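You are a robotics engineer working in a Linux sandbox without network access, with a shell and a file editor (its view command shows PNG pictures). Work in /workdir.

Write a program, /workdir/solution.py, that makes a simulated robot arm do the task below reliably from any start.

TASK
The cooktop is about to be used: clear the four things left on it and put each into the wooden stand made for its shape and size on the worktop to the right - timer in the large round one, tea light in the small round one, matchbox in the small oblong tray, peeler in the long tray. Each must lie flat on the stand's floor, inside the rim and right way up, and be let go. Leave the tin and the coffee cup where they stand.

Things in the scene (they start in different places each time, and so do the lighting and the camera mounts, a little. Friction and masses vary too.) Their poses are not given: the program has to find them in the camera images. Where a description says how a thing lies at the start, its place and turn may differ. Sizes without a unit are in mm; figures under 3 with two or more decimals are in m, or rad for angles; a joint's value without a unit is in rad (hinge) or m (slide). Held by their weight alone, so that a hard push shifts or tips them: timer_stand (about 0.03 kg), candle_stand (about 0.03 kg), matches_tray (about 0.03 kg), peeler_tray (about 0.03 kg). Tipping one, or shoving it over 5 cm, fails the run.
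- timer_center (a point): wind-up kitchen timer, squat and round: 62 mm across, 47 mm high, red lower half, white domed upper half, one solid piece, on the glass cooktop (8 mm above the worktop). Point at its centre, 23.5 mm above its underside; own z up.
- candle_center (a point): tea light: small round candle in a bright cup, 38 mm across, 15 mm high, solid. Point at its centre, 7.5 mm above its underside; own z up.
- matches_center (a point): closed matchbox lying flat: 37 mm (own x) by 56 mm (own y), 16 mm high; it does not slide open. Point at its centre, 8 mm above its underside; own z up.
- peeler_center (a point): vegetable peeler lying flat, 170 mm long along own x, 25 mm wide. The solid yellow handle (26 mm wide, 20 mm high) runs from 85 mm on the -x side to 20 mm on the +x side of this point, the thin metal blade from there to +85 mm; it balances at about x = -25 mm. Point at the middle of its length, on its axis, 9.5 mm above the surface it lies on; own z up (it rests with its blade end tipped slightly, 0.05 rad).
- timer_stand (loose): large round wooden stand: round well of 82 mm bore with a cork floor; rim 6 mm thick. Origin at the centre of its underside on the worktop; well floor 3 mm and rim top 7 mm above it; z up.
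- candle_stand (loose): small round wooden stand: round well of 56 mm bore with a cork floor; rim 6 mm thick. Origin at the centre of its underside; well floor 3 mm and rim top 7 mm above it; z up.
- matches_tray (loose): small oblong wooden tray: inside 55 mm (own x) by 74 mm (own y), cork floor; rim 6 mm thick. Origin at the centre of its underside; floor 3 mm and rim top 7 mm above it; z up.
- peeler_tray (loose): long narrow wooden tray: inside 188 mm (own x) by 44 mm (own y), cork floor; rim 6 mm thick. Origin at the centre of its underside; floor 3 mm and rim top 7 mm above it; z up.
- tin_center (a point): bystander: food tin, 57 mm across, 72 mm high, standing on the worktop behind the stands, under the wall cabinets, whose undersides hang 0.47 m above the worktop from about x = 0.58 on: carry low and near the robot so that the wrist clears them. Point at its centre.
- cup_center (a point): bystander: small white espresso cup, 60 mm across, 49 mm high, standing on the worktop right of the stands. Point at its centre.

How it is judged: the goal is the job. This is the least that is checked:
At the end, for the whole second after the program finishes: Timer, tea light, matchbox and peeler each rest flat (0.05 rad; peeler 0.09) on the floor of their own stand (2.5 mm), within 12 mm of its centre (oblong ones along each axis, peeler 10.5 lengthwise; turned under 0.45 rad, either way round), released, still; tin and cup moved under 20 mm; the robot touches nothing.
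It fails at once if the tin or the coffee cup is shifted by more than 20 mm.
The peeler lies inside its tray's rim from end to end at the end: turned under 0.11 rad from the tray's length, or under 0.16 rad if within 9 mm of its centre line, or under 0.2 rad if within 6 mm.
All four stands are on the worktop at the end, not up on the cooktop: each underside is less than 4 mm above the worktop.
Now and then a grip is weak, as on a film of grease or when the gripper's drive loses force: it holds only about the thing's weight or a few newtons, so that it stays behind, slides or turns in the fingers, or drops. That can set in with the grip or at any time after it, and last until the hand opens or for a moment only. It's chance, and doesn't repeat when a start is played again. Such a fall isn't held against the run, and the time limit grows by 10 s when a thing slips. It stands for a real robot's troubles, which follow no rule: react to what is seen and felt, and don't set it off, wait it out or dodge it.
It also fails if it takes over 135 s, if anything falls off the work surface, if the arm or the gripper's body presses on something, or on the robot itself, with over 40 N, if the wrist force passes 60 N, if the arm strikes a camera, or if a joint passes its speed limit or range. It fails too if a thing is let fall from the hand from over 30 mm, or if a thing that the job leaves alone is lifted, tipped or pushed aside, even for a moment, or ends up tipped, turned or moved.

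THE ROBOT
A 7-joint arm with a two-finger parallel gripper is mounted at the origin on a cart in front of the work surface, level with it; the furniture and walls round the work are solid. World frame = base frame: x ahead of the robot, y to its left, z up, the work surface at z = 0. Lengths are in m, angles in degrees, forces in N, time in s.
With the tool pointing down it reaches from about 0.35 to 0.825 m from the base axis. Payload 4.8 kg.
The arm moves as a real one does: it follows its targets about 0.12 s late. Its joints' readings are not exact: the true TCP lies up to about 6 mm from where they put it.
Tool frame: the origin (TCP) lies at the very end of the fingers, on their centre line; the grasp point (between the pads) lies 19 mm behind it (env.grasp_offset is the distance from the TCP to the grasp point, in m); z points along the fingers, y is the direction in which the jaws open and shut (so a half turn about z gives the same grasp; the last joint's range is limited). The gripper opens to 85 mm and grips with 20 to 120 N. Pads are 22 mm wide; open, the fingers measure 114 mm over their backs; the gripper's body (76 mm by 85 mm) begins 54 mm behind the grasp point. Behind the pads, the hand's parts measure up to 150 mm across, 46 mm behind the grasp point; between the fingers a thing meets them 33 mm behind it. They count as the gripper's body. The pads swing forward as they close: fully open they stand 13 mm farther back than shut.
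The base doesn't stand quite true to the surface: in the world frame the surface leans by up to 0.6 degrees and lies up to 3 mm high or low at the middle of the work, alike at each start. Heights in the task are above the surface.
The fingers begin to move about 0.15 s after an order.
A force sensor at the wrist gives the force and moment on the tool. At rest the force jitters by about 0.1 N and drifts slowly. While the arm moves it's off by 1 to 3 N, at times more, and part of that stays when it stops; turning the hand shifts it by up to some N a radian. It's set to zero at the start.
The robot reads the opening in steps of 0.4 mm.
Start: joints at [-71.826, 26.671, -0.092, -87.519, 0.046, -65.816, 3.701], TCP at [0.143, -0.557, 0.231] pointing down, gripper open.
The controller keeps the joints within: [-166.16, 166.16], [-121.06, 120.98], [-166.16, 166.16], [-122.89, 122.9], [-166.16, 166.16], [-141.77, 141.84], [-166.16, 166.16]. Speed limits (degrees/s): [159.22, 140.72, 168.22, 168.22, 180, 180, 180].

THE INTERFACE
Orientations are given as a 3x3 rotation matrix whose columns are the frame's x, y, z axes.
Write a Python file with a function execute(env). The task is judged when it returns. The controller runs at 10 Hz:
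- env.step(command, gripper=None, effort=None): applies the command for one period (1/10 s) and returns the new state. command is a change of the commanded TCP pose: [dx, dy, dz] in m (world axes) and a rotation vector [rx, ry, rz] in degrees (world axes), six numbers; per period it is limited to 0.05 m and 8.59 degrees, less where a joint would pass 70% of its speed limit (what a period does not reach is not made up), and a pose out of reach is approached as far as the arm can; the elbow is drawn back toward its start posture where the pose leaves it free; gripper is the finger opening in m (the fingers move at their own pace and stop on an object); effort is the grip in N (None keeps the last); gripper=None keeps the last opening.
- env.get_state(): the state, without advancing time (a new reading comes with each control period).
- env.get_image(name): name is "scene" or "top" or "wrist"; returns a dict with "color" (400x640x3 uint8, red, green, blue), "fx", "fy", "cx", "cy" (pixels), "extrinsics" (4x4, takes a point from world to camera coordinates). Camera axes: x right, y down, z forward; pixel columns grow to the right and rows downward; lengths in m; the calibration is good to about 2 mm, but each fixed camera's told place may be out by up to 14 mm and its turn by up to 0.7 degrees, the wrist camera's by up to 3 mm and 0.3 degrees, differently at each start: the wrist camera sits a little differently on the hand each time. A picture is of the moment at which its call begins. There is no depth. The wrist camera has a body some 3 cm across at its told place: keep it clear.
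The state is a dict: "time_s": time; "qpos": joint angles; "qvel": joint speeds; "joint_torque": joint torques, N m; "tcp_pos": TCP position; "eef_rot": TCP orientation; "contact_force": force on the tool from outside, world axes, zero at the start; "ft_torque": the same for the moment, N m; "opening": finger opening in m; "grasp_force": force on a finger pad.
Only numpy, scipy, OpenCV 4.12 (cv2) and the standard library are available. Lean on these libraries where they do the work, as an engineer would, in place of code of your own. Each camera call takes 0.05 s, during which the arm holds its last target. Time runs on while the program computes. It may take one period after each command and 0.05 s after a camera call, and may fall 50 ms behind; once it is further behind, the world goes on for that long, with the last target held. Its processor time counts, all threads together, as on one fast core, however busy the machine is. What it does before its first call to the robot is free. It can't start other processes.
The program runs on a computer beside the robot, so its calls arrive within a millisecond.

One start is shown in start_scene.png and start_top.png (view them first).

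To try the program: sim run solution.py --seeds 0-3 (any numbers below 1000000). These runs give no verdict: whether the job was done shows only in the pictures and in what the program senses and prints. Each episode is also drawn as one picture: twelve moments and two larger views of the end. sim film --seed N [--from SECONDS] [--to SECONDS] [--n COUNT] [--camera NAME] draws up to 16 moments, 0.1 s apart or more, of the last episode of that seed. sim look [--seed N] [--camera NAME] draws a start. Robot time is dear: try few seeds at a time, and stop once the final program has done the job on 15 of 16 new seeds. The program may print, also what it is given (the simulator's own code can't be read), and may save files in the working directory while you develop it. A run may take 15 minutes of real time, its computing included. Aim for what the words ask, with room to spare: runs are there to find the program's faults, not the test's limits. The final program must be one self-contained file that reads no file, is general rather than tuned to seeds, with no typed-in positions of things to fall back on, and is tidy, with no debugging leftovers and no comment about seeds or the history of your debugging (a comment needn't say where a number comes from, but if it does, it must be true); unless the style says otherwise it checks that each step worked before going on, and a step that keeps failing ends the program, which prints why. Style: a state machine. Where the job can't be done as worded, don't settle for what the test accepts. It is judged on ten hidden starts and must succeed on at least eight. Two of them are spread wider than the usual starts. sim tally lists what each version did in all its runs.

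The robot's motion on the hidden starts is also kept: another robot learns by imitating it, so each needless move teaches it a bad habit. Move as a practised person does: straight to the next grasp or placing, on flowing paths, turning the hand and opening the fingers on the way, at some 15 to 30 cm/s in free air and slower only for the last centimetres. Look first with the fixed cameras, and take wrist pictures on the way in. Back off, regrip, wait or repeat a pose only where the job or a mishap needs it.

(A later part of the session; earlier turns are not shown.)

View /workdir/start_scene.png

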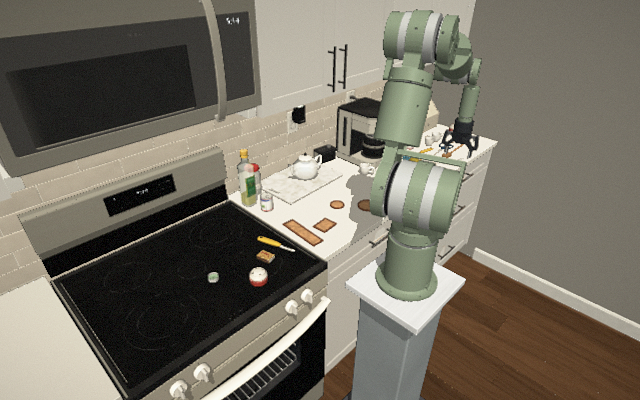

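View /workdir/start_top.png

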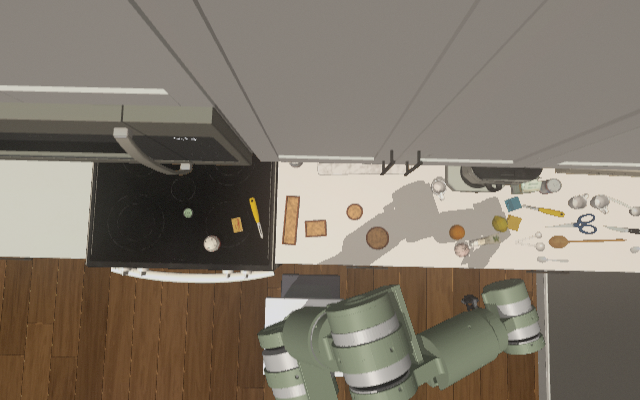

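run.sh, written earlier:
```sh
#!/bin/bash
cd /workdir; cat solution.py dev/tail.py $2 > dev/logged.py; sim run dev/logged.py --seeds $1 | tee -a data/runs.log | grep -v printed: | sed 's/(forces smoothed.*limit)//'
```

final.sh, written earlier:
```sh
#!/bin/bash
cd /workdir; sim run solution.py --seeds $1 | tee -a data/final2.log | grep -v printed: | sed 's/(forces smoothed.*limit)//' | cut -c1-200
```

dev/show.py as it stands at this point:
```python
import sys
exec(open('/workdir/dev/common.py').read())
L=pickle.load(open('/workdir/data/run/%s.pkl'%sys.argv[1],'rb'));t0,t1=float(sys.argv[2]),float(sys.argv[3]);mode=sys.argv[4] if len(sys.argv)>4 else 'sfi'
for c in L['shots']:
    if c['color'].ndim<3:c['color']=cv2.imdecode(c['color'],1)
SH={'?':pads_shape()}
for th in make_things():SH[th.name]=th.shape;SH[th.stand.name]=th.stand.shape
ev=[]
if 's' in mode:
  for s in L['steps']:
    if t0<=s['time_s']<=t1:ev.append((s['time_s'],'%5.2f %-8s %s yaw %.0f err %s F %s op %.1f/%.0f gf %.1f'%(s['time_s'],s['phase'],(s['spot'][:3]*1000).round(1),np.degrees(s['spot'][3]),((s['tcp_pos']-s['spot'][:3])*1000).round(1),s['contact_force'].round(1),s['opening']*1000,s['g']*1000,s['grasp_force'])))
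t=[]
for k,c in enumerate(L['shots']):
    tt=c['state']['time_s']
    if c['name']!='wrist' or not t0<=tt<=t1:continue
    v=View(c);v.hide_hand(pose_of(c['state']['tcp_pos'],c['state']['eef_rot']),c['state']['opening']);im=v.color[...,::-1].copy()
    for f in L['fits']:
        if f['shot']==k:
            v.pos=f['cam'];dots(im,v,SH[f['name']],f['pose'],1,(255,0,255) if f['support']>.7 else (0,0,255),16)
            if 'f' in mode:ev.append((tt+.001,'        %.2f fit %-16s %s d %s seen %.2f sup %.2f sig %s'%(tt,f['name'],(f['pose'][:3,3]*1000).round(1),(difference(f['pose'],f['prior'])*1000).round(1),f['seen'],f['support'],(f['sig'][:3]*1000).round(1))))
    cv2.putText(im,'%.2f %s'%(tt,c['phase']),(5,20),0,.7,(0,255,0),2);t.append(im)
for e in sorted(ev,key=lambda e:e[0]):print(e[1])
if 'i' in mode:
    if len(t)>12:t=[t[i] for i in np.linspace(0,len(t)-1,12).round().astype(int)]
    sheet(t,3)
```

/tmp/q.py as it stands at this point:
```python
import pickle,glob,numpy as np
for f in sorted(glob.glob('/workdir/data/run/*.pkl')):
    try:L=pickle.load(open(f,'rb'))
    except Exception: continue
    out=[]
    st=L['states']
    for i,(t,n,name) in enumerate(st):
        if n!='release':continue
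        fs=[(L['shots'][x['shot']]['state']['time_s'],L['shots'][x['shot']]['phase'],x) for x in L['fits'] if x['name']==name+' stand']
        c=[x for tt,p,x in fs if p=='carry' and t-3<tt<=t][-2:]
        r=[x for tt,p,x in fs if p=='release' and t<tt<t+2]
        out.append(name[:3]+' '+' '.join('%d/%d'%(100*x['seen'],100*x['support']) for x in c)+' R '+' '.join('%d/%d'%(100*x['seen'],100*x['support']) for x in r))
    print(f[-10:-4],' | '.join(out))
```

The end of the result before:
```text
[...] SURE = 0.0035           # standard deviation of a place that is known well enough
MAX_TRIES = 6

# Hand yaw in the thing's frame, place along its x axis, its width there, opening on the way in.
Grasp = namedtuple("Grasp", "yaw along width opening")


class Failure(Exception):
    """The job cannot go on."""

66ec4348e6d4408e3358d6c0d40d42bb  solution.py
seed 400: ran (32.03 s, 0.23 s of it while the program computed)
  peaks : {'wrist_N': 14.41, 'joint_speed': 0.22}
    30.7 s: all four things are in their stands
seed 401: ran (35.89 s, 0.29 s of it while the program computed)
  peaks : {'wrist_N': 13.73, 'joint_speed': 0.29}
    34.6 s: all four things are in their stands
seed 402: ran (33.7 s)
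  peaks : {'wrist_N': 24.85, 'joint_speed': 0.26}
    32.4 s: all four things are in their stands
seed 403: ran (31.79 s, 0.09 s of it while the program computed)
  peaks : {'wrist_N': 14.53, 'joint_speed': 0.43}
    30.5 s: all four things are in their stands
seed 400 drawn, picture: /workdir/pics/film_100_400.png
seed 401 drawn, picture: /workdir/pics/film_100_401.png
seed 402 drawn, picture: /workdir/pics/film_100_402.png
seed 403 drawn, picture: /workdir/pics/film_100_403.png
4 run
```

```bash
cd /workdir && dev/final.sh 404-407; dev/final.sh 408-411
```

```text
seed 404: ran (31.59 s, 0.24 s of it while the program computed)
  peaks : {'wrist_N': 14.77, 'joint_speed': 0.32}
    30.3 s: all four things are in their stands
seed 405: ran (33.42 s, 0.12 s of it while the program computed)
  peaks : {'wrist_N': 19.47, 'joint_speed': 0.4}
    23.3 s, peeler: its stand is not seen well enough from here
    32.1 s: all four things are in their stands
seed 406: ran (32.97 s, 0.17 s of it while the program computed)
  peaks : {'wrist_N': 6.88, 'joint_speed': 0.32}
    31.7 s: all four things are in their stands
seed 407: ran (34.5 s, 0.3 s of it while the program computed)
  peaks : {'wrist_N': 16.76, 'joint_speed': 0.29}
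    33.2 s: all four things are in their stands
seed 404 drawn, picture: /workdir/pics/film_104_404.png
seed 405 drawn, picture: /workdir/pics/film_104_405.png
seed 406 drawn, picture: /workdir/pics/film_104_406.png
seed 407 drawn, picture: /workdir/pics/film_104_407.png
4 run
seed 408: ran (33.03 s, 0.18 s of it while the program computed)
  peaks : {'wrist_N': 19.85, 'joint_speed': 0.27}
    30.5 s, timer: it is not where it was let go
    31.7 s: all four things are in their stands
seed 409: ran (36.6 s)
  peaks : {'wrist_N': 17.21, 'joint_speed': 0.24}
    16.4 s, tea light: it does not lie inside its stand's rim
    35.3 s: all four things are in their stands
seed 410: ran (32.62 s, 0.17 s of it while the program computed)
  peaks : {'wrist_N': 16.65, 'joint_speed': 0.4}
    31.3 s: all four things are in their stands
seed 411: ran (33.52 s, 0.12 s of it while the program computed)
  peaks : {'wrist_N': 14.65, 'joint_speed': 0.29}
    32.2 s: all four things are in their stands
seed 408 drawn, picture: /workdir/pics/film_108_408.png
seed 409 drawn, picture: /workdir/pics/film_108_409.png
seed 410 drawn, picture: /workdir/pics/film_108_410.png
seed 411 drawn, picture: /workdir/pics/film_108_411.png
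4 run
```

```bash
cd /workdir && dev/final.sh 412-415; sim film --seed 409 --from 15.4 --to 20.4 --n 16 --camera wrist; sim tally | tail -2
```

```text
seed 412: ran (32.16 s, 0.06 s of it while the program computed)
  peaks : {'wrist_N': 23.42, 'joint_speed': 0.24}
    30.9 s: all four things are in their stands
seed 413: ran (34.05 s)
  peaks : {'wrist_N': 15.71, 'joint_speed': 0.23}
    19.1 s, matchbox: it slipped from the fingers
    32.8 s: all four things are in their stands
seed 414: ran (30.98 s, 0.08 s of it while the program computed)
  peaks : {'wrist_N': 22.01, 'joint_speed': 0.47}
    29.7 s: all four things are in their stands
seed 415: ran (32.07 s, 0.33 s of it while the program computed)
  peaks : {'wrist_N': 18.38, 'joint_speed': 0.29}
    30.8 s: all four things are in their stands
seed 412 drawn, picture: /workdir/pics/film_112_412.png
seed 413 drawn, picture: /workdir/pics/film_112_413.png
seed 414 drawn, picture: /workdir/pics/film_112_414.png
seed 415 drawn, picture: /workdir/pics/film_112_415.png
4 run
picture: /workdir/pics/part_2_409.png
version 21, dev/logged.py: 1 runs, on seeds 303; peak wrist force 21 N, highest fall 1 mm, largest shift of a thing to be left alone 0 mm
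version 22, solution.py as it stands: 16 runs, on seeds 400-415; peak wrist force 25 N, highest fall 4 mm, largest shift of a thing to be left alone 0 mm
```

```bash
cd /workdir && python3 - <<'EOF'
import re,subprocess,cv2,numpy as np,glob
log=open('data/final2.log').read()
ends=dict(zip(re.findall(r'seed (\d+): ran',log),map(float,re.findall(r'([\d.]+) s: all four',log))))
t=[]
for s,e in ends.items():
    o=subprocess.run(f'sim film --seed {s} --from {e-6:.1f} --to {e-3.6:.1f} --n 4 --camera top',shell=True,capture_output=True,text=True).stdout
    f=o.split()[-1];im=cv2.imread(f);print(s,f,im.shape)
EOF
```

View /workdir/pics/part_2_409.png

```text
400 /workdir/pics/part_3_400.png (900, 1200, 3)
401 /workdir/pics/part_4_401.png (900, 1200, 3)
402 /workdir/pics/part_5_402.png (900, 1200, 3)
403 /workdir/pics/part_6_403.png (900, 1200, 3)
404 /workdir/pics/part_7_404.png (900, 1200, 3)
405 /workdir/pics/part_8_405.png (900, 1200, 3)
406 /workdir/pics/part_9_406.png (900, 1200, 3)
407 /workdir/pics/part_10_407.png (900, 1200, 3)
408 /workdir/pics/part_11_408.png (900, 1200, 3)
409 /workdir/pics/part_12_409.png (900, 1200, 3)
410 /workdir/pics/part_13_410.png (900, 1200, 3)
411 /workdir/pics/part_14_411.png (900, 1200, 3)
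412 /workdir/pics/part_15_412.png (900, 1200, 3)
413 /workdir/pics/part_16_413.png (900, 1200, 3)
414 /workdir/pics/part_17_414.png (900, 1200, 3)
415 /workdir/pics/part_18_415.png (900, 1200, 3)
```

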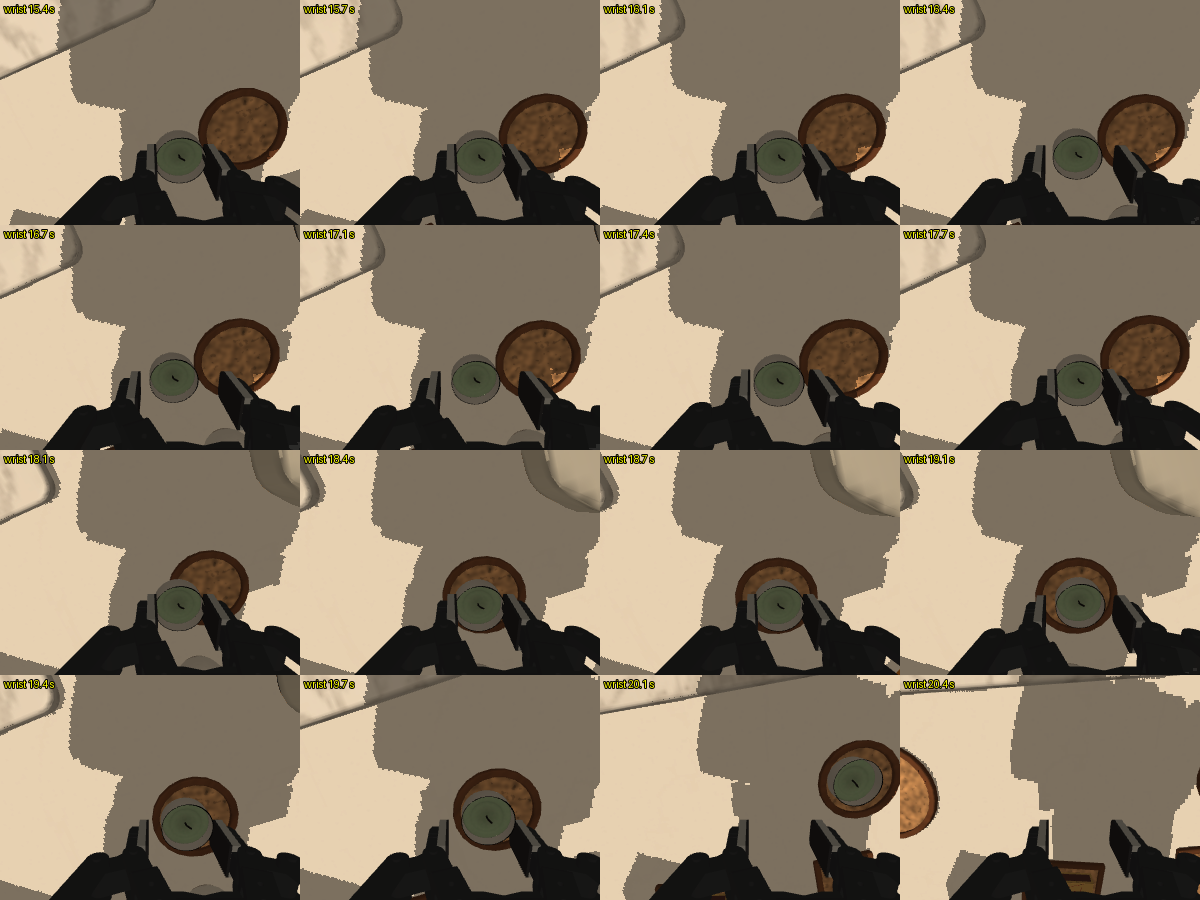

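```bash
cd /workdir && sim film --seed 409 --from 14.1 --to 15.6 --n 16 --camera wrist; cp pics/part_*_409.png /tmp/ ; ls -t pics | head -1
```

```bash
cd /workdir && cp pics/$(ls -t pics | head -1) pics/b.png
```

View /workdir/pics/b.png

```text
picture: /workdir/pics/part_19_409.png
part_19_409.png
```

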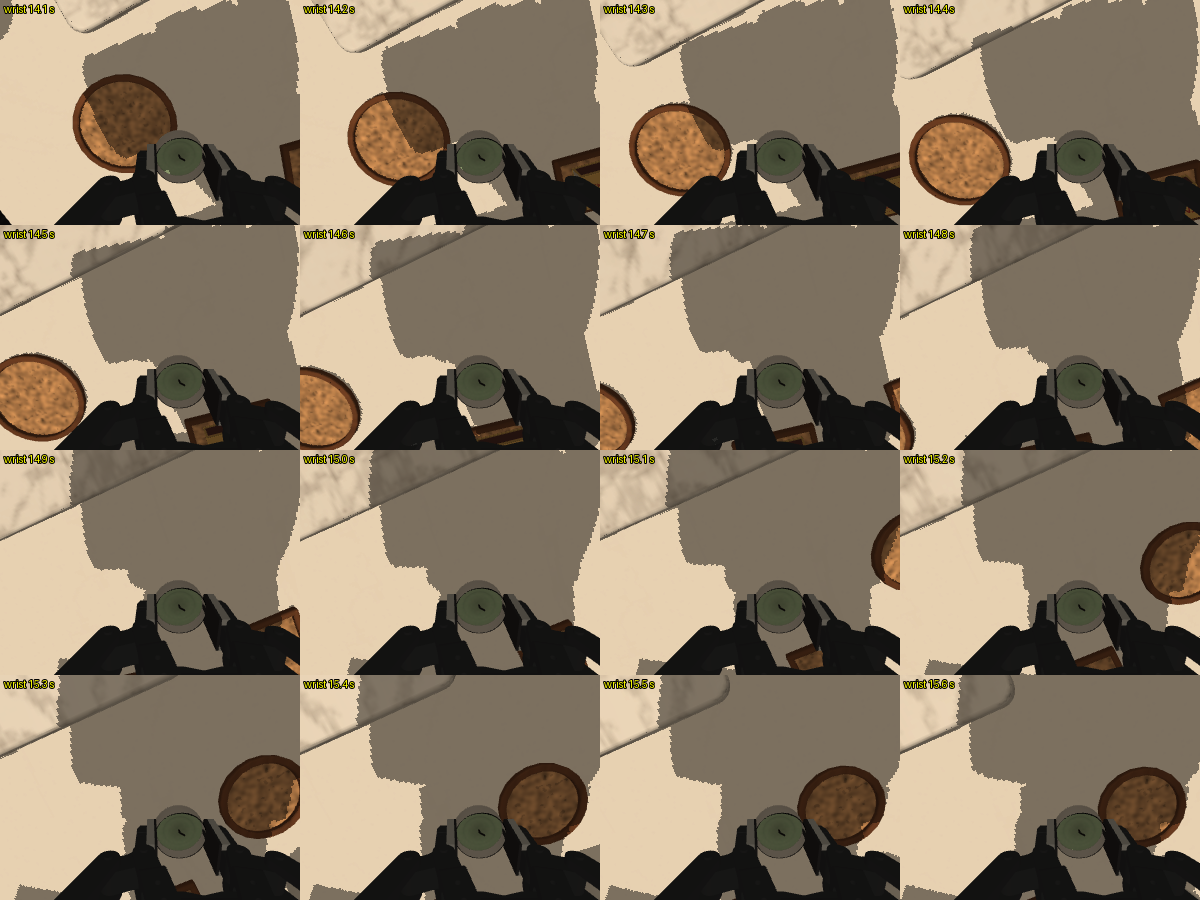

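```bash
cd /workdir && dev/run.sh 409 | cut -c1-250 | tee /tmp/o; id=$(grep -o "log [0-9]*" /tmp/o | cut -d' ' -f2); python3 dev/show.py $id 0 17 f | grep "light stand" | cut -c1-150;  python3 dev/show.py $id 14.4 16.6 si | cut -c1-150
```

```text
seed 409: ran (36.77 s, 0.07 s of it while the program computed)
  peaks : {'wrist_N': 17.21, 'joint_speed': 0.24}
        8.4 matchbox  off  -1.8   0.4   2.8 yaw   0.7 tilt 0.018 w 37.9 ['dz 9.2 F 0.1'] 
    16.4 s, tea light: it does not lie inside its stand's rim
       18.9 tea light off  -1.4  -1.1   4.3 yaw   0.0 tilt 0.007 w 35.6 ['dz 4.5 F -0.4', 'dz 4.7 F -0.5'] 
       28.6 peeler    off  -0.6  -1.3   2.5 yaw  -0.2 tilt 0.019 w 24.2 ['dz 7.7 F -1.4'] 
       34.8 timer     off   0.8  -3.8   3.9 yaw  -0.0 tilt 0.006 w 61.0 ['dz 8.3 F -1.1'] 
    35.3 s: all four things are in their stands
      waits []
      log 464550 [(18.3, 'carry', 20), (32.4, 'grip', 17)]
seed 409 drawn, picture: /workdir/pics/film_113_409.png
1 run
        1.15 fit tea light stand  [ 557.  -453.3   -7.9] d [ 2.4 -1.8 -0.7 -0.  -0.7  0. ] seen 0.56 sup 1.00 sig [1.9 0.5 2.8]
        15.15 fit tea light stand  [ 557.4 -454.9   -6. ] d [ 0.3 -1.6  1.9 -1.4  1.3 -0.1] seen 0.66 sup 0.89 sig [0.4 0.4 0.7]
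        15.40 fit tea light stand  [ 557.5 -454.9   -5.7] d [ 0.1  0.   0.3 -0.8  1.6 -0.1] seen 0.72 sup 1.00 sig [0.3 0.3 0.7]
        15.65 fit tea light stand  [ 557.9 -454.9   -5.3] d [ 0.4 -0.   0.4 -0.   0.1 -0. ] seen 0.53 sup 0.02 sig [1.8 1.3 3.4]
        15.90 fit tea light stand  [ 557.5 -454.9   -5.8] d [-0.  -0.1 -0.  -0.   0.  -0. ] seen 0.53 sup 0.02 sig [1.9 0.9 3.3]
        16.35 fit tea light stand  [ 557.3 -455.    -5.7] d [-0.1 -0.1 -0.  -0.   0.1 -0. ] seen 0.69 sup 0.02 sig [1.8 1.2 3.5]
        16.35 fit tea light stand  [ 568.5 -444.8   -0.4] d [11.  10.1  5.3  0.6 -0.6 -0. ] seen 0.62 sup 0.07 sig [2.5 1.2 2.1]
        16.35 fit tea light stand  [ 551.1 -506.    -6. ] d [ -6.4 -51.2  -0.3  -1.1   1.6  -2.5] seen 0.74 sup 1.00 sig [0.3 0.2 0.6]
        16.65 fit tea light stand  [ 551.1 -506.1   -6.3] d [-0.  -0.  -0.2 -1.1  0.9  0.5] seen 0.77 sup 0.99 sig [0.2 0.2 0.4]
        16.90 fit tea light stand  [ 551.  -506.1   -6.3] d [-0.  -0.  -0.1 -0.8  0.8 -0.6] seen 0.78 sup 1.00 sig [0.2 0.2 0.4]
14.40 carry    [ 549.5 -180.8   20. ] yaw -22 err [-1.3 31.2  9.7] F [ 0.2  0.3 -0.1] op 36.0/0 gf 20.0
14.50 carry    [ 552.1 -209.5   19.1] yaw -22 err [-0.2 32.2 10.1] F [2.3 1.6 0.5] op 36.0/0 gf 20.0
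14.60 carry    [ 554.3 -238.2   18.7] yaw -21 err [ 0.2 31.6  9.4] F [ 1.8  0.8 -0.7] op 36.0/0 gf 20.0
14.70 carry    [ 556.  -267.    18.5] yaw -21 err [ 0.1 31.4  8.7] F [ 2.1 -0.4  0.4] op 36.0/0 gf 20.0
14.85 carry    [ 557.4 -294.5   14.4] yaw -21 err [ 1.  23.5 11.4] F [ 1.1 -0.7 -1.9] op 36.0/0 gf 20.0
14.95 carry    [ 558.3 -322.8    8.9] yaw -20 err [ 1.1 30.2 15.1] F [-0.2  0.1 -0.2] op 36.0/0 gf 20.0
15.05 carry    [ 558.9 -351.2    4.4] yaw -20 err [ 2.6 31.3 16.3] F [-0.2  1.2  0.5] op 36.0/0 gf 20.0
15.15 carry    [ 559.1 -379.7   -0.3] yaw -20 err [ 2.8 30.8 15.6] F [0.8 1.9 0. ] op 36.0/0 gf 20.0
15.30 carry    [ 559.2 -406.1   -0.6] yaw -20 err [ 1.2 22.9  7.5] F [1.2 0.5 0. ] op 36.0/0 gf 20.0
15.40 carry    [ 559.  -425.    -0.3] yaw -20 err [ 0.6 22.8  6.3] F [0.7 1.8 0.6] op 36.0/0 gf 20.1
15.55 carry    [ 558.8 -438.3    0.4] yaw -20 err [ 2.3 10.4  7. ] F [ 0.2 -1.1  0.8] op 36.0/0 gf 20.1
15.65 carry    [ 558.6 -447.4    2. ] yaw -20 err [ 1.6 10.1  4.5] F [0.6 0.9 1.5] op 36.0/0 gf 20.2
15.80 carry    [ 558.4 -453.3    4.7] yaw -20 err [1.4 5.2 0.1] F [ 0.4 -0.5  0.3] op 36.0/0 gf 20.1
15.90 carry    [ 558.3 -454.8    7.2] yaw -20 err [ 0.   3.  -2.3] F [ 0.5 -0.2 -0.9] op 36.0/0 gf 20.1
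16.05 carry    [ 558.3 -455.2    9.6] yaw -20 err [-0.1  0.5 -2.5] F [ 1.1  0.1 -0.4] op 36.0/0 gf 20.1
16.15 release  [ 558.3 -455.2    9.6] yaw -20 err [-0.6  0.6 -2.1] F [ 0.6  0.  -0. ] op 36.0/52 gf 20.1
16.25 release  [ 558.3 -455.2    9.6] yaw -20 err [-0.6  0.6 -1.9] F [0.7 0.2 0.4] op 41.8/52 gf 0.0
16.35 release  [ 558.3 -455.2    9.6] yaw -20 err [-0.3  0.4 -1.6] F [ 1.  -0.   0.5] op 52.0/52 gf 0.0
16.50 search   [ 558.3 -455.2    9.6] yaw -20 err [ 0.  -0.2 -0.8] F [0.8 0.1 0.5] op 52.0/59 gf 0.0
16.60 search   [ 558.3 -455.2    9.6] yaw -20 err [-0.6 -1.6  0.2] F [0.8 0.3 0.6] op 57.9/59 gf 0.0
```

```bash
cd /workdir && python3 dev/show.py 464550 16.6 20.2 s | cut -c1-130; cat > /tmp/c.py <<'EOF'
exec(open('/workdir/dev/common.py').read())
sc=Scene();sc.level=0
xs=np.arange(.46,.61,.01)
print('     ',' '.join('%4d'%(x*1000) for x in xs))
for y in np.arange(-.55,.56,.05):
    print('%5.2f'%y,' '.join('%4d'%min(999,1000*sc.ceiling(np.array([[x,y,0,0]]))[0]) for x in xs))
import glob
P=[]
for fn in sorted(glob.glob('/workdir/data/run/*.pkl')):
    try:L=pickle.load(open(fn,'rb'))
    except Exception:continue
    d={}
    for f in L['fits']:
        if 'stand' in f['name'] and f['support']>.9:d.setdefault(f['name'],f['pose'][:3,3])
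    P+=[p for p in d.values()]
    S=L['steps'];sp=np.array([np.r_[s['tcp_pos'],0] for s in S]);lv=np.mean([p[2] for p in d.values()]);ex=sp[:,2]-lv-sc.ceiling(sp)
    if ex.max()>-.003:k=ex.argmax();print(fn[-10:],'over ceiling by',round(ex.max()*1000,1),sp[k],S[k]['phase'],S[k]['time_s'])
P=np.array(P);print(np.sort(P[:,0])[-15:],len(P));print(P[np.argsort(P[:,0])[-8:]])
EOF
python3 /tmp/c.py
```

```bash
cd /workdir && sim film --seed 409 --from 17.9 --to 19.6 --n 4 --camera scene; cp pics/$(ls -t pics | head -1) pics/b.png;  sim film --seed 409 --from 17.9 --to 19.6 --n 4 --camera top; cp pics/$(ls -t pics | head -1) pics/a.png; ls dev; grep -n "class Route" -A75 solution.py
```

View /workdir/pics/b.png

View /workdir/pics/a.png

```text
16.60 search   [ 558.3 -455.2    9.6] yaw -20 err [-0.6 -1.6  0.2] F [0.8 0.3 0.6] op 57.9/59 gf 0.0
16.80 reach    [ 556.8 -454.6   10.4] yaw -20 err [ 0.4 -2.9  0.4] F [0.8 0.5 0.1] op 59.0/59 gf 0.0
16.90 reach    [ 556.5 -452.9    6.9] yaw -20 err [ 0.7 -4.7  4.7] F [0.7 0.4 0.4] op 59.0/59 gf 0.0
17.05 reach    [ 556.6 -452.9    2.8] yaw -20 err [ 2.4 -4.1  8.7] F [ 0.4 -0.   0.1] op 59.0/59 gf 0.0
17.15 reach    [ 556.6 -452.9    0.6] yaw -20 err [ 2.8 -3.1  9.4] F [0.7 0.2 0.2] op 59.0/59 gf 0.0
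17.25 grip     [ 556.6 -452.9    0.6] yaw -20 err [ 2.2 -2.3  6.9] F [1.  0.1 0.2] op 59.0/0 gf 0.0
17.35 grip     [ 556.6 -452.9    7.9] yaw -20 err [ 1.2 -1.4 -2.9] F [ 0.6  0.3 -0.1] op 53.2/0 gf 0.0
17.45 grip     [ 556.6 -452.9    8.3] yaw -20 err [ 1.2 -1.  -3.5] F [1.3 0.1 0. ] op 38.3/0 gf 0.0
17.55 grip     [ 556.6 -452.9    8.7] yaw -20 err [ 0.  -0.3 -3.7] F [ 1.4 -0.1  3.6] op 35.6/0 gf 19.7
17.70 carry    [ 556.5 -454.1   10.2] yaw -20 err [-0.9  1.8 -4.5] F [ 0.7  0.2 -0.4] op 35.6/0 gf 20.0
17.80 carry    [ 555.8 -462.4   10.2] yaw -20 err [-1.6 10.7 -3.4] F [ 0.4  1.  -0.2] op 35.6/0 gf 20.0
17.95 carry    [ 554.8 -475.7   10.2] yaw -20 err [ 0.5 15.4  2.2] F [ 1.1  1.2 -0.8] op 35.6/0 gf 20.0
18.05 carry    [ 553.9 -487.2   10.2] yaw -20 err [ 3.2 14.1  6.4] F [ 1.3  1.8 -0.6] op 35.6/0 gf 20.0
18.20 carry    [ 553.3 -497.3   10.5] yaw -20 err [1.6 7.4 2.5] F [ 0.4 -0.5  0. ] op 35.6/0 gf 20.0
18.30 carry    [ 552.9 -504.    10.6] yaw -20 err [-0.6  7.9 -1. ] F [ 1.1  4.5 20.5] op 35.6/0 gf 22.9
18.45 carry    [ 552.3 -508.8    9.8] yaw -20 err [-0.5  4.2 -1.4] F [ 0.6  0.2 -0.1] op 35.6/0 gf 20.5
18.55 carry    [ 552.2 -509.4   11.5] yaw -20 err [-0.9  1.7 -2.6] F [ 0.5 -0.1 -0.5] op 35.6/0 gf 20.5
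18.70 release  [ 552.2 -509.4   11.5] yaw -20 err [-0.4  0.1 -1.1] F [ 0.7  0.3 -0.3] op 35.6/52 gf 20.5
18.80 release  [ 552.2 -509.4   11.5] yaw -20 err [-0.6  0.1 -1.1] F [0.5 0.1 0.3] op 41.4/52 gf 0.0
18.90 release  [ 552.2 -509.4   11.5] yaw -20 err [-0.6  0.2 -1.1] F [0.6 0.1 0.1] op 51.6/52 gf 0.0
19.05 reach    [ 552.3 -506.4   10.3] yaw -20 err [-0.7 -2.9  0.1] F [0.6 0.1 0.1] op 51.6/47 gf 0.0
19.15 reach    [ 552.6 -496.8    9.9] yaw -20 err [ -0.3 -12.    1.1] F [ 0.5 -0.1 -0.2] op 47.3/47 gf 0.0
19.25 reach    [ 552.9 -479.7    7.5] yaw -19 err [  0.3 -23.2   2.5] F [ 1.  -0.4  1.2] op 46.9/47 gf 0.0
19.35 reach    [ 553.3 -456.2    1.2] yaw -18 err [ -0.5 -29.8   6.1] F [ 1.  -0.2  0.3] op 46.9/47 gf 0.1
19.45 reach    [ 553.4 -427.6   -1.2] yaw -16 err [  0.6 -35.6   5.1] F [0.7 0.5 0.6] op 46.9/47 gf 0.1
19.60 reach    [ 553.2 -398.9    2.3] yaw -15 err [  0.8 -29.2  -0.1] F [ 0.9  2.  -0.5] op 46.9/47 gf 0.1
19.70 reach    [ 552.6 -370.3    7.1] yaw -13 err [  2.2 -35.4  -3.3] F [0.5 0.3 0.9] op 46.9/47 gf 0.1
19.80 reach    [ 551.8 -341.8   11.7] yaw -11 err [  2.  -35.7  -4.6] F [0.4 0.3 0. ] op 46.9/47 gf 0.0
19.90 reach    [ 550.6 -313.3   16.4] yaw -9 err [  2.8 -35.1  -3.5] F [2.7 0.7 1.2] op 46.9/47 gf 0.0
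20.00 reach    [ 549.1 -284.9   22. ] yaw -7 err [  4.1 -34.9  -2.9] F [ 1.1 -0.7  0.1] op 46.9/47 gf 0.0
20.15 reach    [ 547.3 -256.8   28.6] yaw -5 err [  4.7 -28.2  -1.3] F [ 1.2  0.2 -0.1] op 46.9/47 gf 0.0
       460  470  480  490  500  510  520  530  540  550  560  570  580  590  600
-0.55   59   50   48   48   48   48   48   48   26   15    6  -12  -21  -30  -40
-0.50   59   53   48   48   48   48   48   48   37   15    6   -3  -12  -21  -30
-0.45   67   53   50   48   48   48   48   48   37   26   -6  -15  -25  -34  -43
-0.40   64   59   53   50   48   48   41   30   21   11    2   -6  -15  -25  -34
-0.35   65   64   59   53   50   48   48   41   30   20   10    2   -6  -15  -25
-0.30   68   68   67   59   50   50   48   48   41   30   20   10    1   -7  -17
-0.25  995  113   77   67   59   53   50   48   48   48   48   37   26   15    5
-0.20  995  995  995   77   67   59   53   50   48   48   48   40   28   16    5
-0.15  995  995  995  995   77   67   59   53   50   48   48   48   37   26   15
-0.10  995  995  995  995  995   87   67   59   53   50   48   48   40   28   16
-0.05  995  995  995  995  995  995  995   77   59   53   53   50   48   40   28
 0.00  995  995  995  144  122  104   98   95   77   67   59   53   50   40   28
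 0.05  995  995  995  995  995  122  112  104   98   77   67   59   53   50   40
 0.10  995  995  995  995  995  132  112  104   98   77   67   59   53   50   40
 0.15  995  995  995  995  132  112  104  104   98   77   67   59   53   50   48
 0.20  995  995  995  995  132  112  104   98   95   94   94   85   73   61   50
 0.25  995  995  995  995  132  112  104   98   95   94   94   93   73   61   50
 0.30  995  995  995  995  132  112  104   98   95   94   94   93   82   71   60
 0.35  995  995  995  995  144  112  104   98   95   94   94   94   82   71   60
 0.40  995  995  995  995  995  112  104   98   95   94   94   94   82   71   60
 0.45  995  995  995  995  995  112  104   98   95   94   94   94   93   71   60
 0.50  995  995  995  995  995  122  104   98   95   94   94   94   93   71   60
 0.55  995  995  995  995  995  122  104   98   95   94   94   94   93   71   60
201417.pkl over ceiling by -0.9 [ 0.4445 -0.3812  0.059   0.    ] reach 19.975
209113.pkl over ceiling by 10.5 [0.5537 0.1572 0.0725 0.    ] reach 3.8417
210488.pkl over ceiling by 2.9 [ 0.4885 -0.4405  0.0446  0.    ] search 41.5
247582.pkl over ceiling by 19.9 [0.5762 0.1655 0.065  0.    ] reach 24.5
265815.pkl over ceiling by 0.4 [ 0.537  -0.2053  0.0414  0.    ] leave 27.85
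291119.pkl over ceiling by 64.4 [ 0.4697 -0.2505  0.172   0.    ] search 20.0
293110.pkl over ceiling by 14.1 [0.5995 0.3185 0.0667 0.    ] carry 13.1333
295546.pkl over ceiling by 7.5 [ 0.4774 -0.43    0.0558  0.    ] reach 18.6833
301556.pkl over ceiling by 9.1 [ 0.4729 -0.4991  0.0529  0.    ] carry 29.7583
302244.pkl over ceiling by 7.2 [ 0.5327 -0.1045  0.0579  0.    ] reach 10.3917
309891.pkl over ceiling by 8.4 [ 0.5481 -0.3991  0.0162  0.    ] carry 21.55
315283.pkl over ceiling by 4.2 [ 0.5232 -0.1775  0.0531  0.    ] reach 24.75
318576.pkl over ceiling by 12.7 [ 0.5143 -0.1943  0.0594  0.    ] reach 22.7167
359992.pkl over ceiling by 3.8 [0.5883 0.1594 0.0455 0.    ] reach 3.8167
370149.pkl over ceiling by 6.3 [ 0.4648 -0.385   0.0629  0.    ] reach 22.9417
439902.pkl over ceiling by 5.7 [ 0.4843 -0.387   0.0538  0.    ] reach 15.05
449796.pkl over ceiling by 8.0 [ 0.5253 -0.1889  0.0518  0.    ] reach 8.875
452352.pkl over ceiling by 0.1 [0.5831 0.2111 0.0652 0.    ] reach 34.275
453596.pkl over ceiling by 2.7 [ 0.4569 -0.4157  0.0601  0.    ] reach 27.6583
464550.pkl over ceiling by 17.2 [ 0.5597 -0.4481  0.0048  0.    ] carry 15.8
482729.pkl over ceiling by 14.7 [ 0.4886 -0.3135  0.0629  0.    ] reach 22.4
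498989.pkl over ceiling by 6.6 [0.5708 0.1698 0.0551 0.    ] reach 12.6833
510935.pkl over ceiling by 5.3 [0.5005 0.1507 0.1305 0.    ] reach 43.3333
514185.pkl over ceiling by 9.5 [ 0.5498 -0.0939  0.0508  0.    ] reach 22.625
545655.pkl over ceiling by 9.2 [ 0.5162 -0.151   0.0629  0.    ] reach 26.3833
564113.pkl over ceiling by 5.0 [ 0.4604 -0.3816  0.0617  0.    ] reach 24.25
570074.pkl over ceiling by 7.4 [ 0.5125 -0.3307  0.051   0.    ] reach 9.15
580272.pkl over ceiling by 16.5 [ 0.4966 -0.1891  0.0777  0.    ] search 37.45
640206.pkl over ceiling by 9.0 [ 0.4667 -0.3651  0.063   0.    ] reach 17.675
641130.pkl over ceiling by 15.8 [ 0.4843 -0.3356  0.0632  0.    ] reach 21.45
690256.pkl over ceiling by 7.4 [ 0.5054 -0.2731  0.0515  0.    ] reach 16.8
725986.pkl over ceiling by 11.5 [ 0.5115 -0.2926  0.0534  0.    ] reach 22.6583
/73057.pkl over ceiling by 9.1 [ 0.5162 -0.3934  0.0484  0.    ] reach 9.65
737868.pkl over ceiling by 8.5 [ 0.4971 -0.4147  0.0516  0.    ] reach 9.2583
765601.pkl over ceiling by 4.9 [ 0.4626 -0.413   0.0613  0.    ] reach 25.7
774403.pkl over ceiling by 9.6 [ 0.4926 -0.355   0.0527  0.    ] reach 32.4667
/80254.pkl over ceiling by -2.0 [ 0.5191 -0.3782  0.0416  0.    ] leave 31.35
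821218.pkl over ceiling by 10.4 [ 0.4795 -0.4105  0.0555  0.    ] reach 24.1333
828418.pkl over ceiling by 5.9 [0.5622 0.1403 0.0606 0.    ] reach 23.0
837586.pkl over ceiling by 9.7 [ 0.4883 -0.3772  0.0538  0.    ] reach 17.475
917124.pkl over ceiling by 7.4 [ 0.5059 -0.4013  0.0511  0.    ] reach 9.5167
[0.5355 0.5369 0.5379 0.543  0.5457 0.5461 0.5462 0.5476 0.5542 0.5544 0.5569 0.557  0.5574 0.567  0.5807] 175
[[ 0.5476 -0.3996 -0.0044]
 [ 0.5542 -0.2392 -0.0081]
 [ 0.5544 -0.224  -0.0043]
 [ 0.5569  0.0413 -0.0059]
 [ 0.557  -0.4533 -0.0079]
 [ 0.5574 -0.0644 -0.0045]
 [ 0.567  -0.0416 -0.0069]
 [ 0.5807 -0.1512 -0.0083]]
```

```text
picture: /workdir/pics/part_20_409.png
picture: /workdir/pics/part_21_409.png
cab.py
cal2.py
cal3.py
common.py
drop.py
ed.py
ends.py
final.sh
hue.py
kin.py
kin2.py
logged.py
m.py
obj.py
obj2.py
obj3.py
pads.py
part1.py
part2.py
peaks.py
probe0.py
probe1.py
probe2.py
probe3.py
replay_load.py
replay_reach.py
run.sh
show.py
stats.py
t.py
tail.py
top.py
touch.py
touch2.py
v.py
weak.py
873:class Route:
874-    """A flowing path: lift, cross at the lowest safe height, and come straight down."""
875-
876-    STEPS = 60
877-    CORNER = 0.05
878-    BOWS = (0, 0.05, -0.05, 0.1, -0.1, 0.15, -0.15, 0.2, -0.2, 0.28, -0.28)    # sideways, by length
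879-
880-    def __init__(self, scene, start, goal, discs, obstacles, loaded):
881-        self.scene, self.discs, self.obstacles, self.loaded = scene, discs, obstacles, loaded
882-        self.start, self.goal = start, goal
883-        self.u = (1 - np.cos(np.linspace(0, np.pi, self.STEPS))) / 2
884-        self.length = max(np.linalg.norm(goal[:2] - start[:2]), 1e-4)
885-        bows = self.length * np.array(self.BOWS)
886-        self.cost, self.crossing = min(map(self.candidate, bows), key=lambda c: c[0])
887-
888-    def candidate(self, bow):
889-        u, chord = self.u, self.goal - self.start
890-        spots = self.start + u[:, None] * chord
891-        spots[:, :2] += np.outer(4 * u * (1 - u) * bow / self.length, [-chord[1], chord[0]])
892-        turned = np.clip(u / 0.9, 0, 1)
893-        spots[:, 3] = self.start[3] + chord[3] * (turned + turned ** 2 * (3 - 2 * turned)) / 2
894-        near = gaps_between(spots, self.discs, self.obstacles) < 0.013
895-        tops = np.where(near, self.obstacles[:, 3], -1.0).max(axis=2)
896-        tops = np.maximum(tops, self.scene.floor(swept(spots, self.discs)[..., 1]))
897-        touching = (tops - self.discs[:, 3]).max(axis=1)
898-        ceiling = self.scene.ceiling(spots)
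899-        spots[:, 2] = self.heights(touching, ceiling)
900-
901-        radius = np.hypot(spots[:, 0], spots[:, 1])
902-        inward = np.maximum(min(EASY_RADIUS, radius[0], radius[-1]) - radius, 0)
903-        squeeze = np.maximum(touching + MIN_CLEARANCE - spots[:, 2], 0)
904-        cost = (np.linalg.norm(np.diff(spots[:, :3], axis=0), axis=1).sum() + 6 * inward.max()
905-                + 100 * squeeze.mean() + 30 * self.scene.back_row_depth(spots, self.discs).mean())
906-        if self.loaded:
907-            cost += 2 * spots[:, 2].mean() + 10 * np.maximum(FRONT_X - spots[:, 0], 0).mean()
908-        else:
909-            cost += 10 * np.maximum(self.glide() - spots[:, 2], 0).mean()
910-        return cost, spots
911-
912-    def glide(self):
913-        """An empty hand comes down evenly from a high start."""
914-        top = self.start[2]
915-        return top + self.u * (self.goal[2] + 0.05 - top) * (top > 0.1)
916-
917-    def heights(self, touching, ceiling):
918-        """Height along the crossing, given where it would touch below and above."""
919-        def envelope(values, slope):
920-            return (values - slope * np.abs(along[:, None] - along)).max(axis=1)
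921-
922-        along = self.u * self.length
923-        wanted = touching + CRUISE_CLEARANCE
924-        if not self.loaded:    # higher up, the wrist camera sees more
925-            wanted = np.maximum(np.maximum(wanted, self.scene.level + 0.06), self.glide())
926-        z = gaussian_filter1d(maximum_filter1d(envelope(wanted, 0.3), 5), 2, mode="nearest")
927-        limit = -maximum_filter1d(envelope(-ceiling, 0.5), 3)
928-        z = np.minimum(z, gaussian_filter1d(limit, 1.5, mode="nearest"))
929-        corner = min(self.CORNER, self.length / 2)
930-        for distance, end in ((along, self.start), (self.length - along, self.goal)):
931-            inside = distance <= corner
932-            clear = np.minimum(max(end[2], touching[inside].max() + MIN_CLEARANCE), z[inside])
933-            arc = np.sqrt(1 - (1 - distance[inside] / corner) ** 2)
934-            z[inside] = clear + (z[inside] - clear) * arc
935-        return z
936-
937-    def timed(self):
938-        """One spot per period, and the indices at which the crossing begins and ends."""
939-        lift = np.linspace(self.start, self.crossing[0], 12)[:-1]
940-        descent = np.linspace(self.crossing[-1], self.goal, 12)[1:]
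941-        spots = np.concatenate([lift, self.crossing, descent])
942-        moves = np.diff(spots * [1, 1, 1, TURN_LEVER], axis=0)
943-        travel = np.linalg.norm(moves[:, :3], axis=1)
944-        lengths = np.maximum(np.maximum(travel, np.abs(moves[:, 3])), 1e-7)
945-        along = np.r_[0, np.cumsum(lengths)]
946-        even = np.linspace(0, along[-1], 200)
947-        path = np.column_stack([np.interp(even, along, column) for column in spots.T])
948-        smooth = gaussian_filter1d(path[:, :3], 0.005 / even[1], axis=0, mode="nearest")
```

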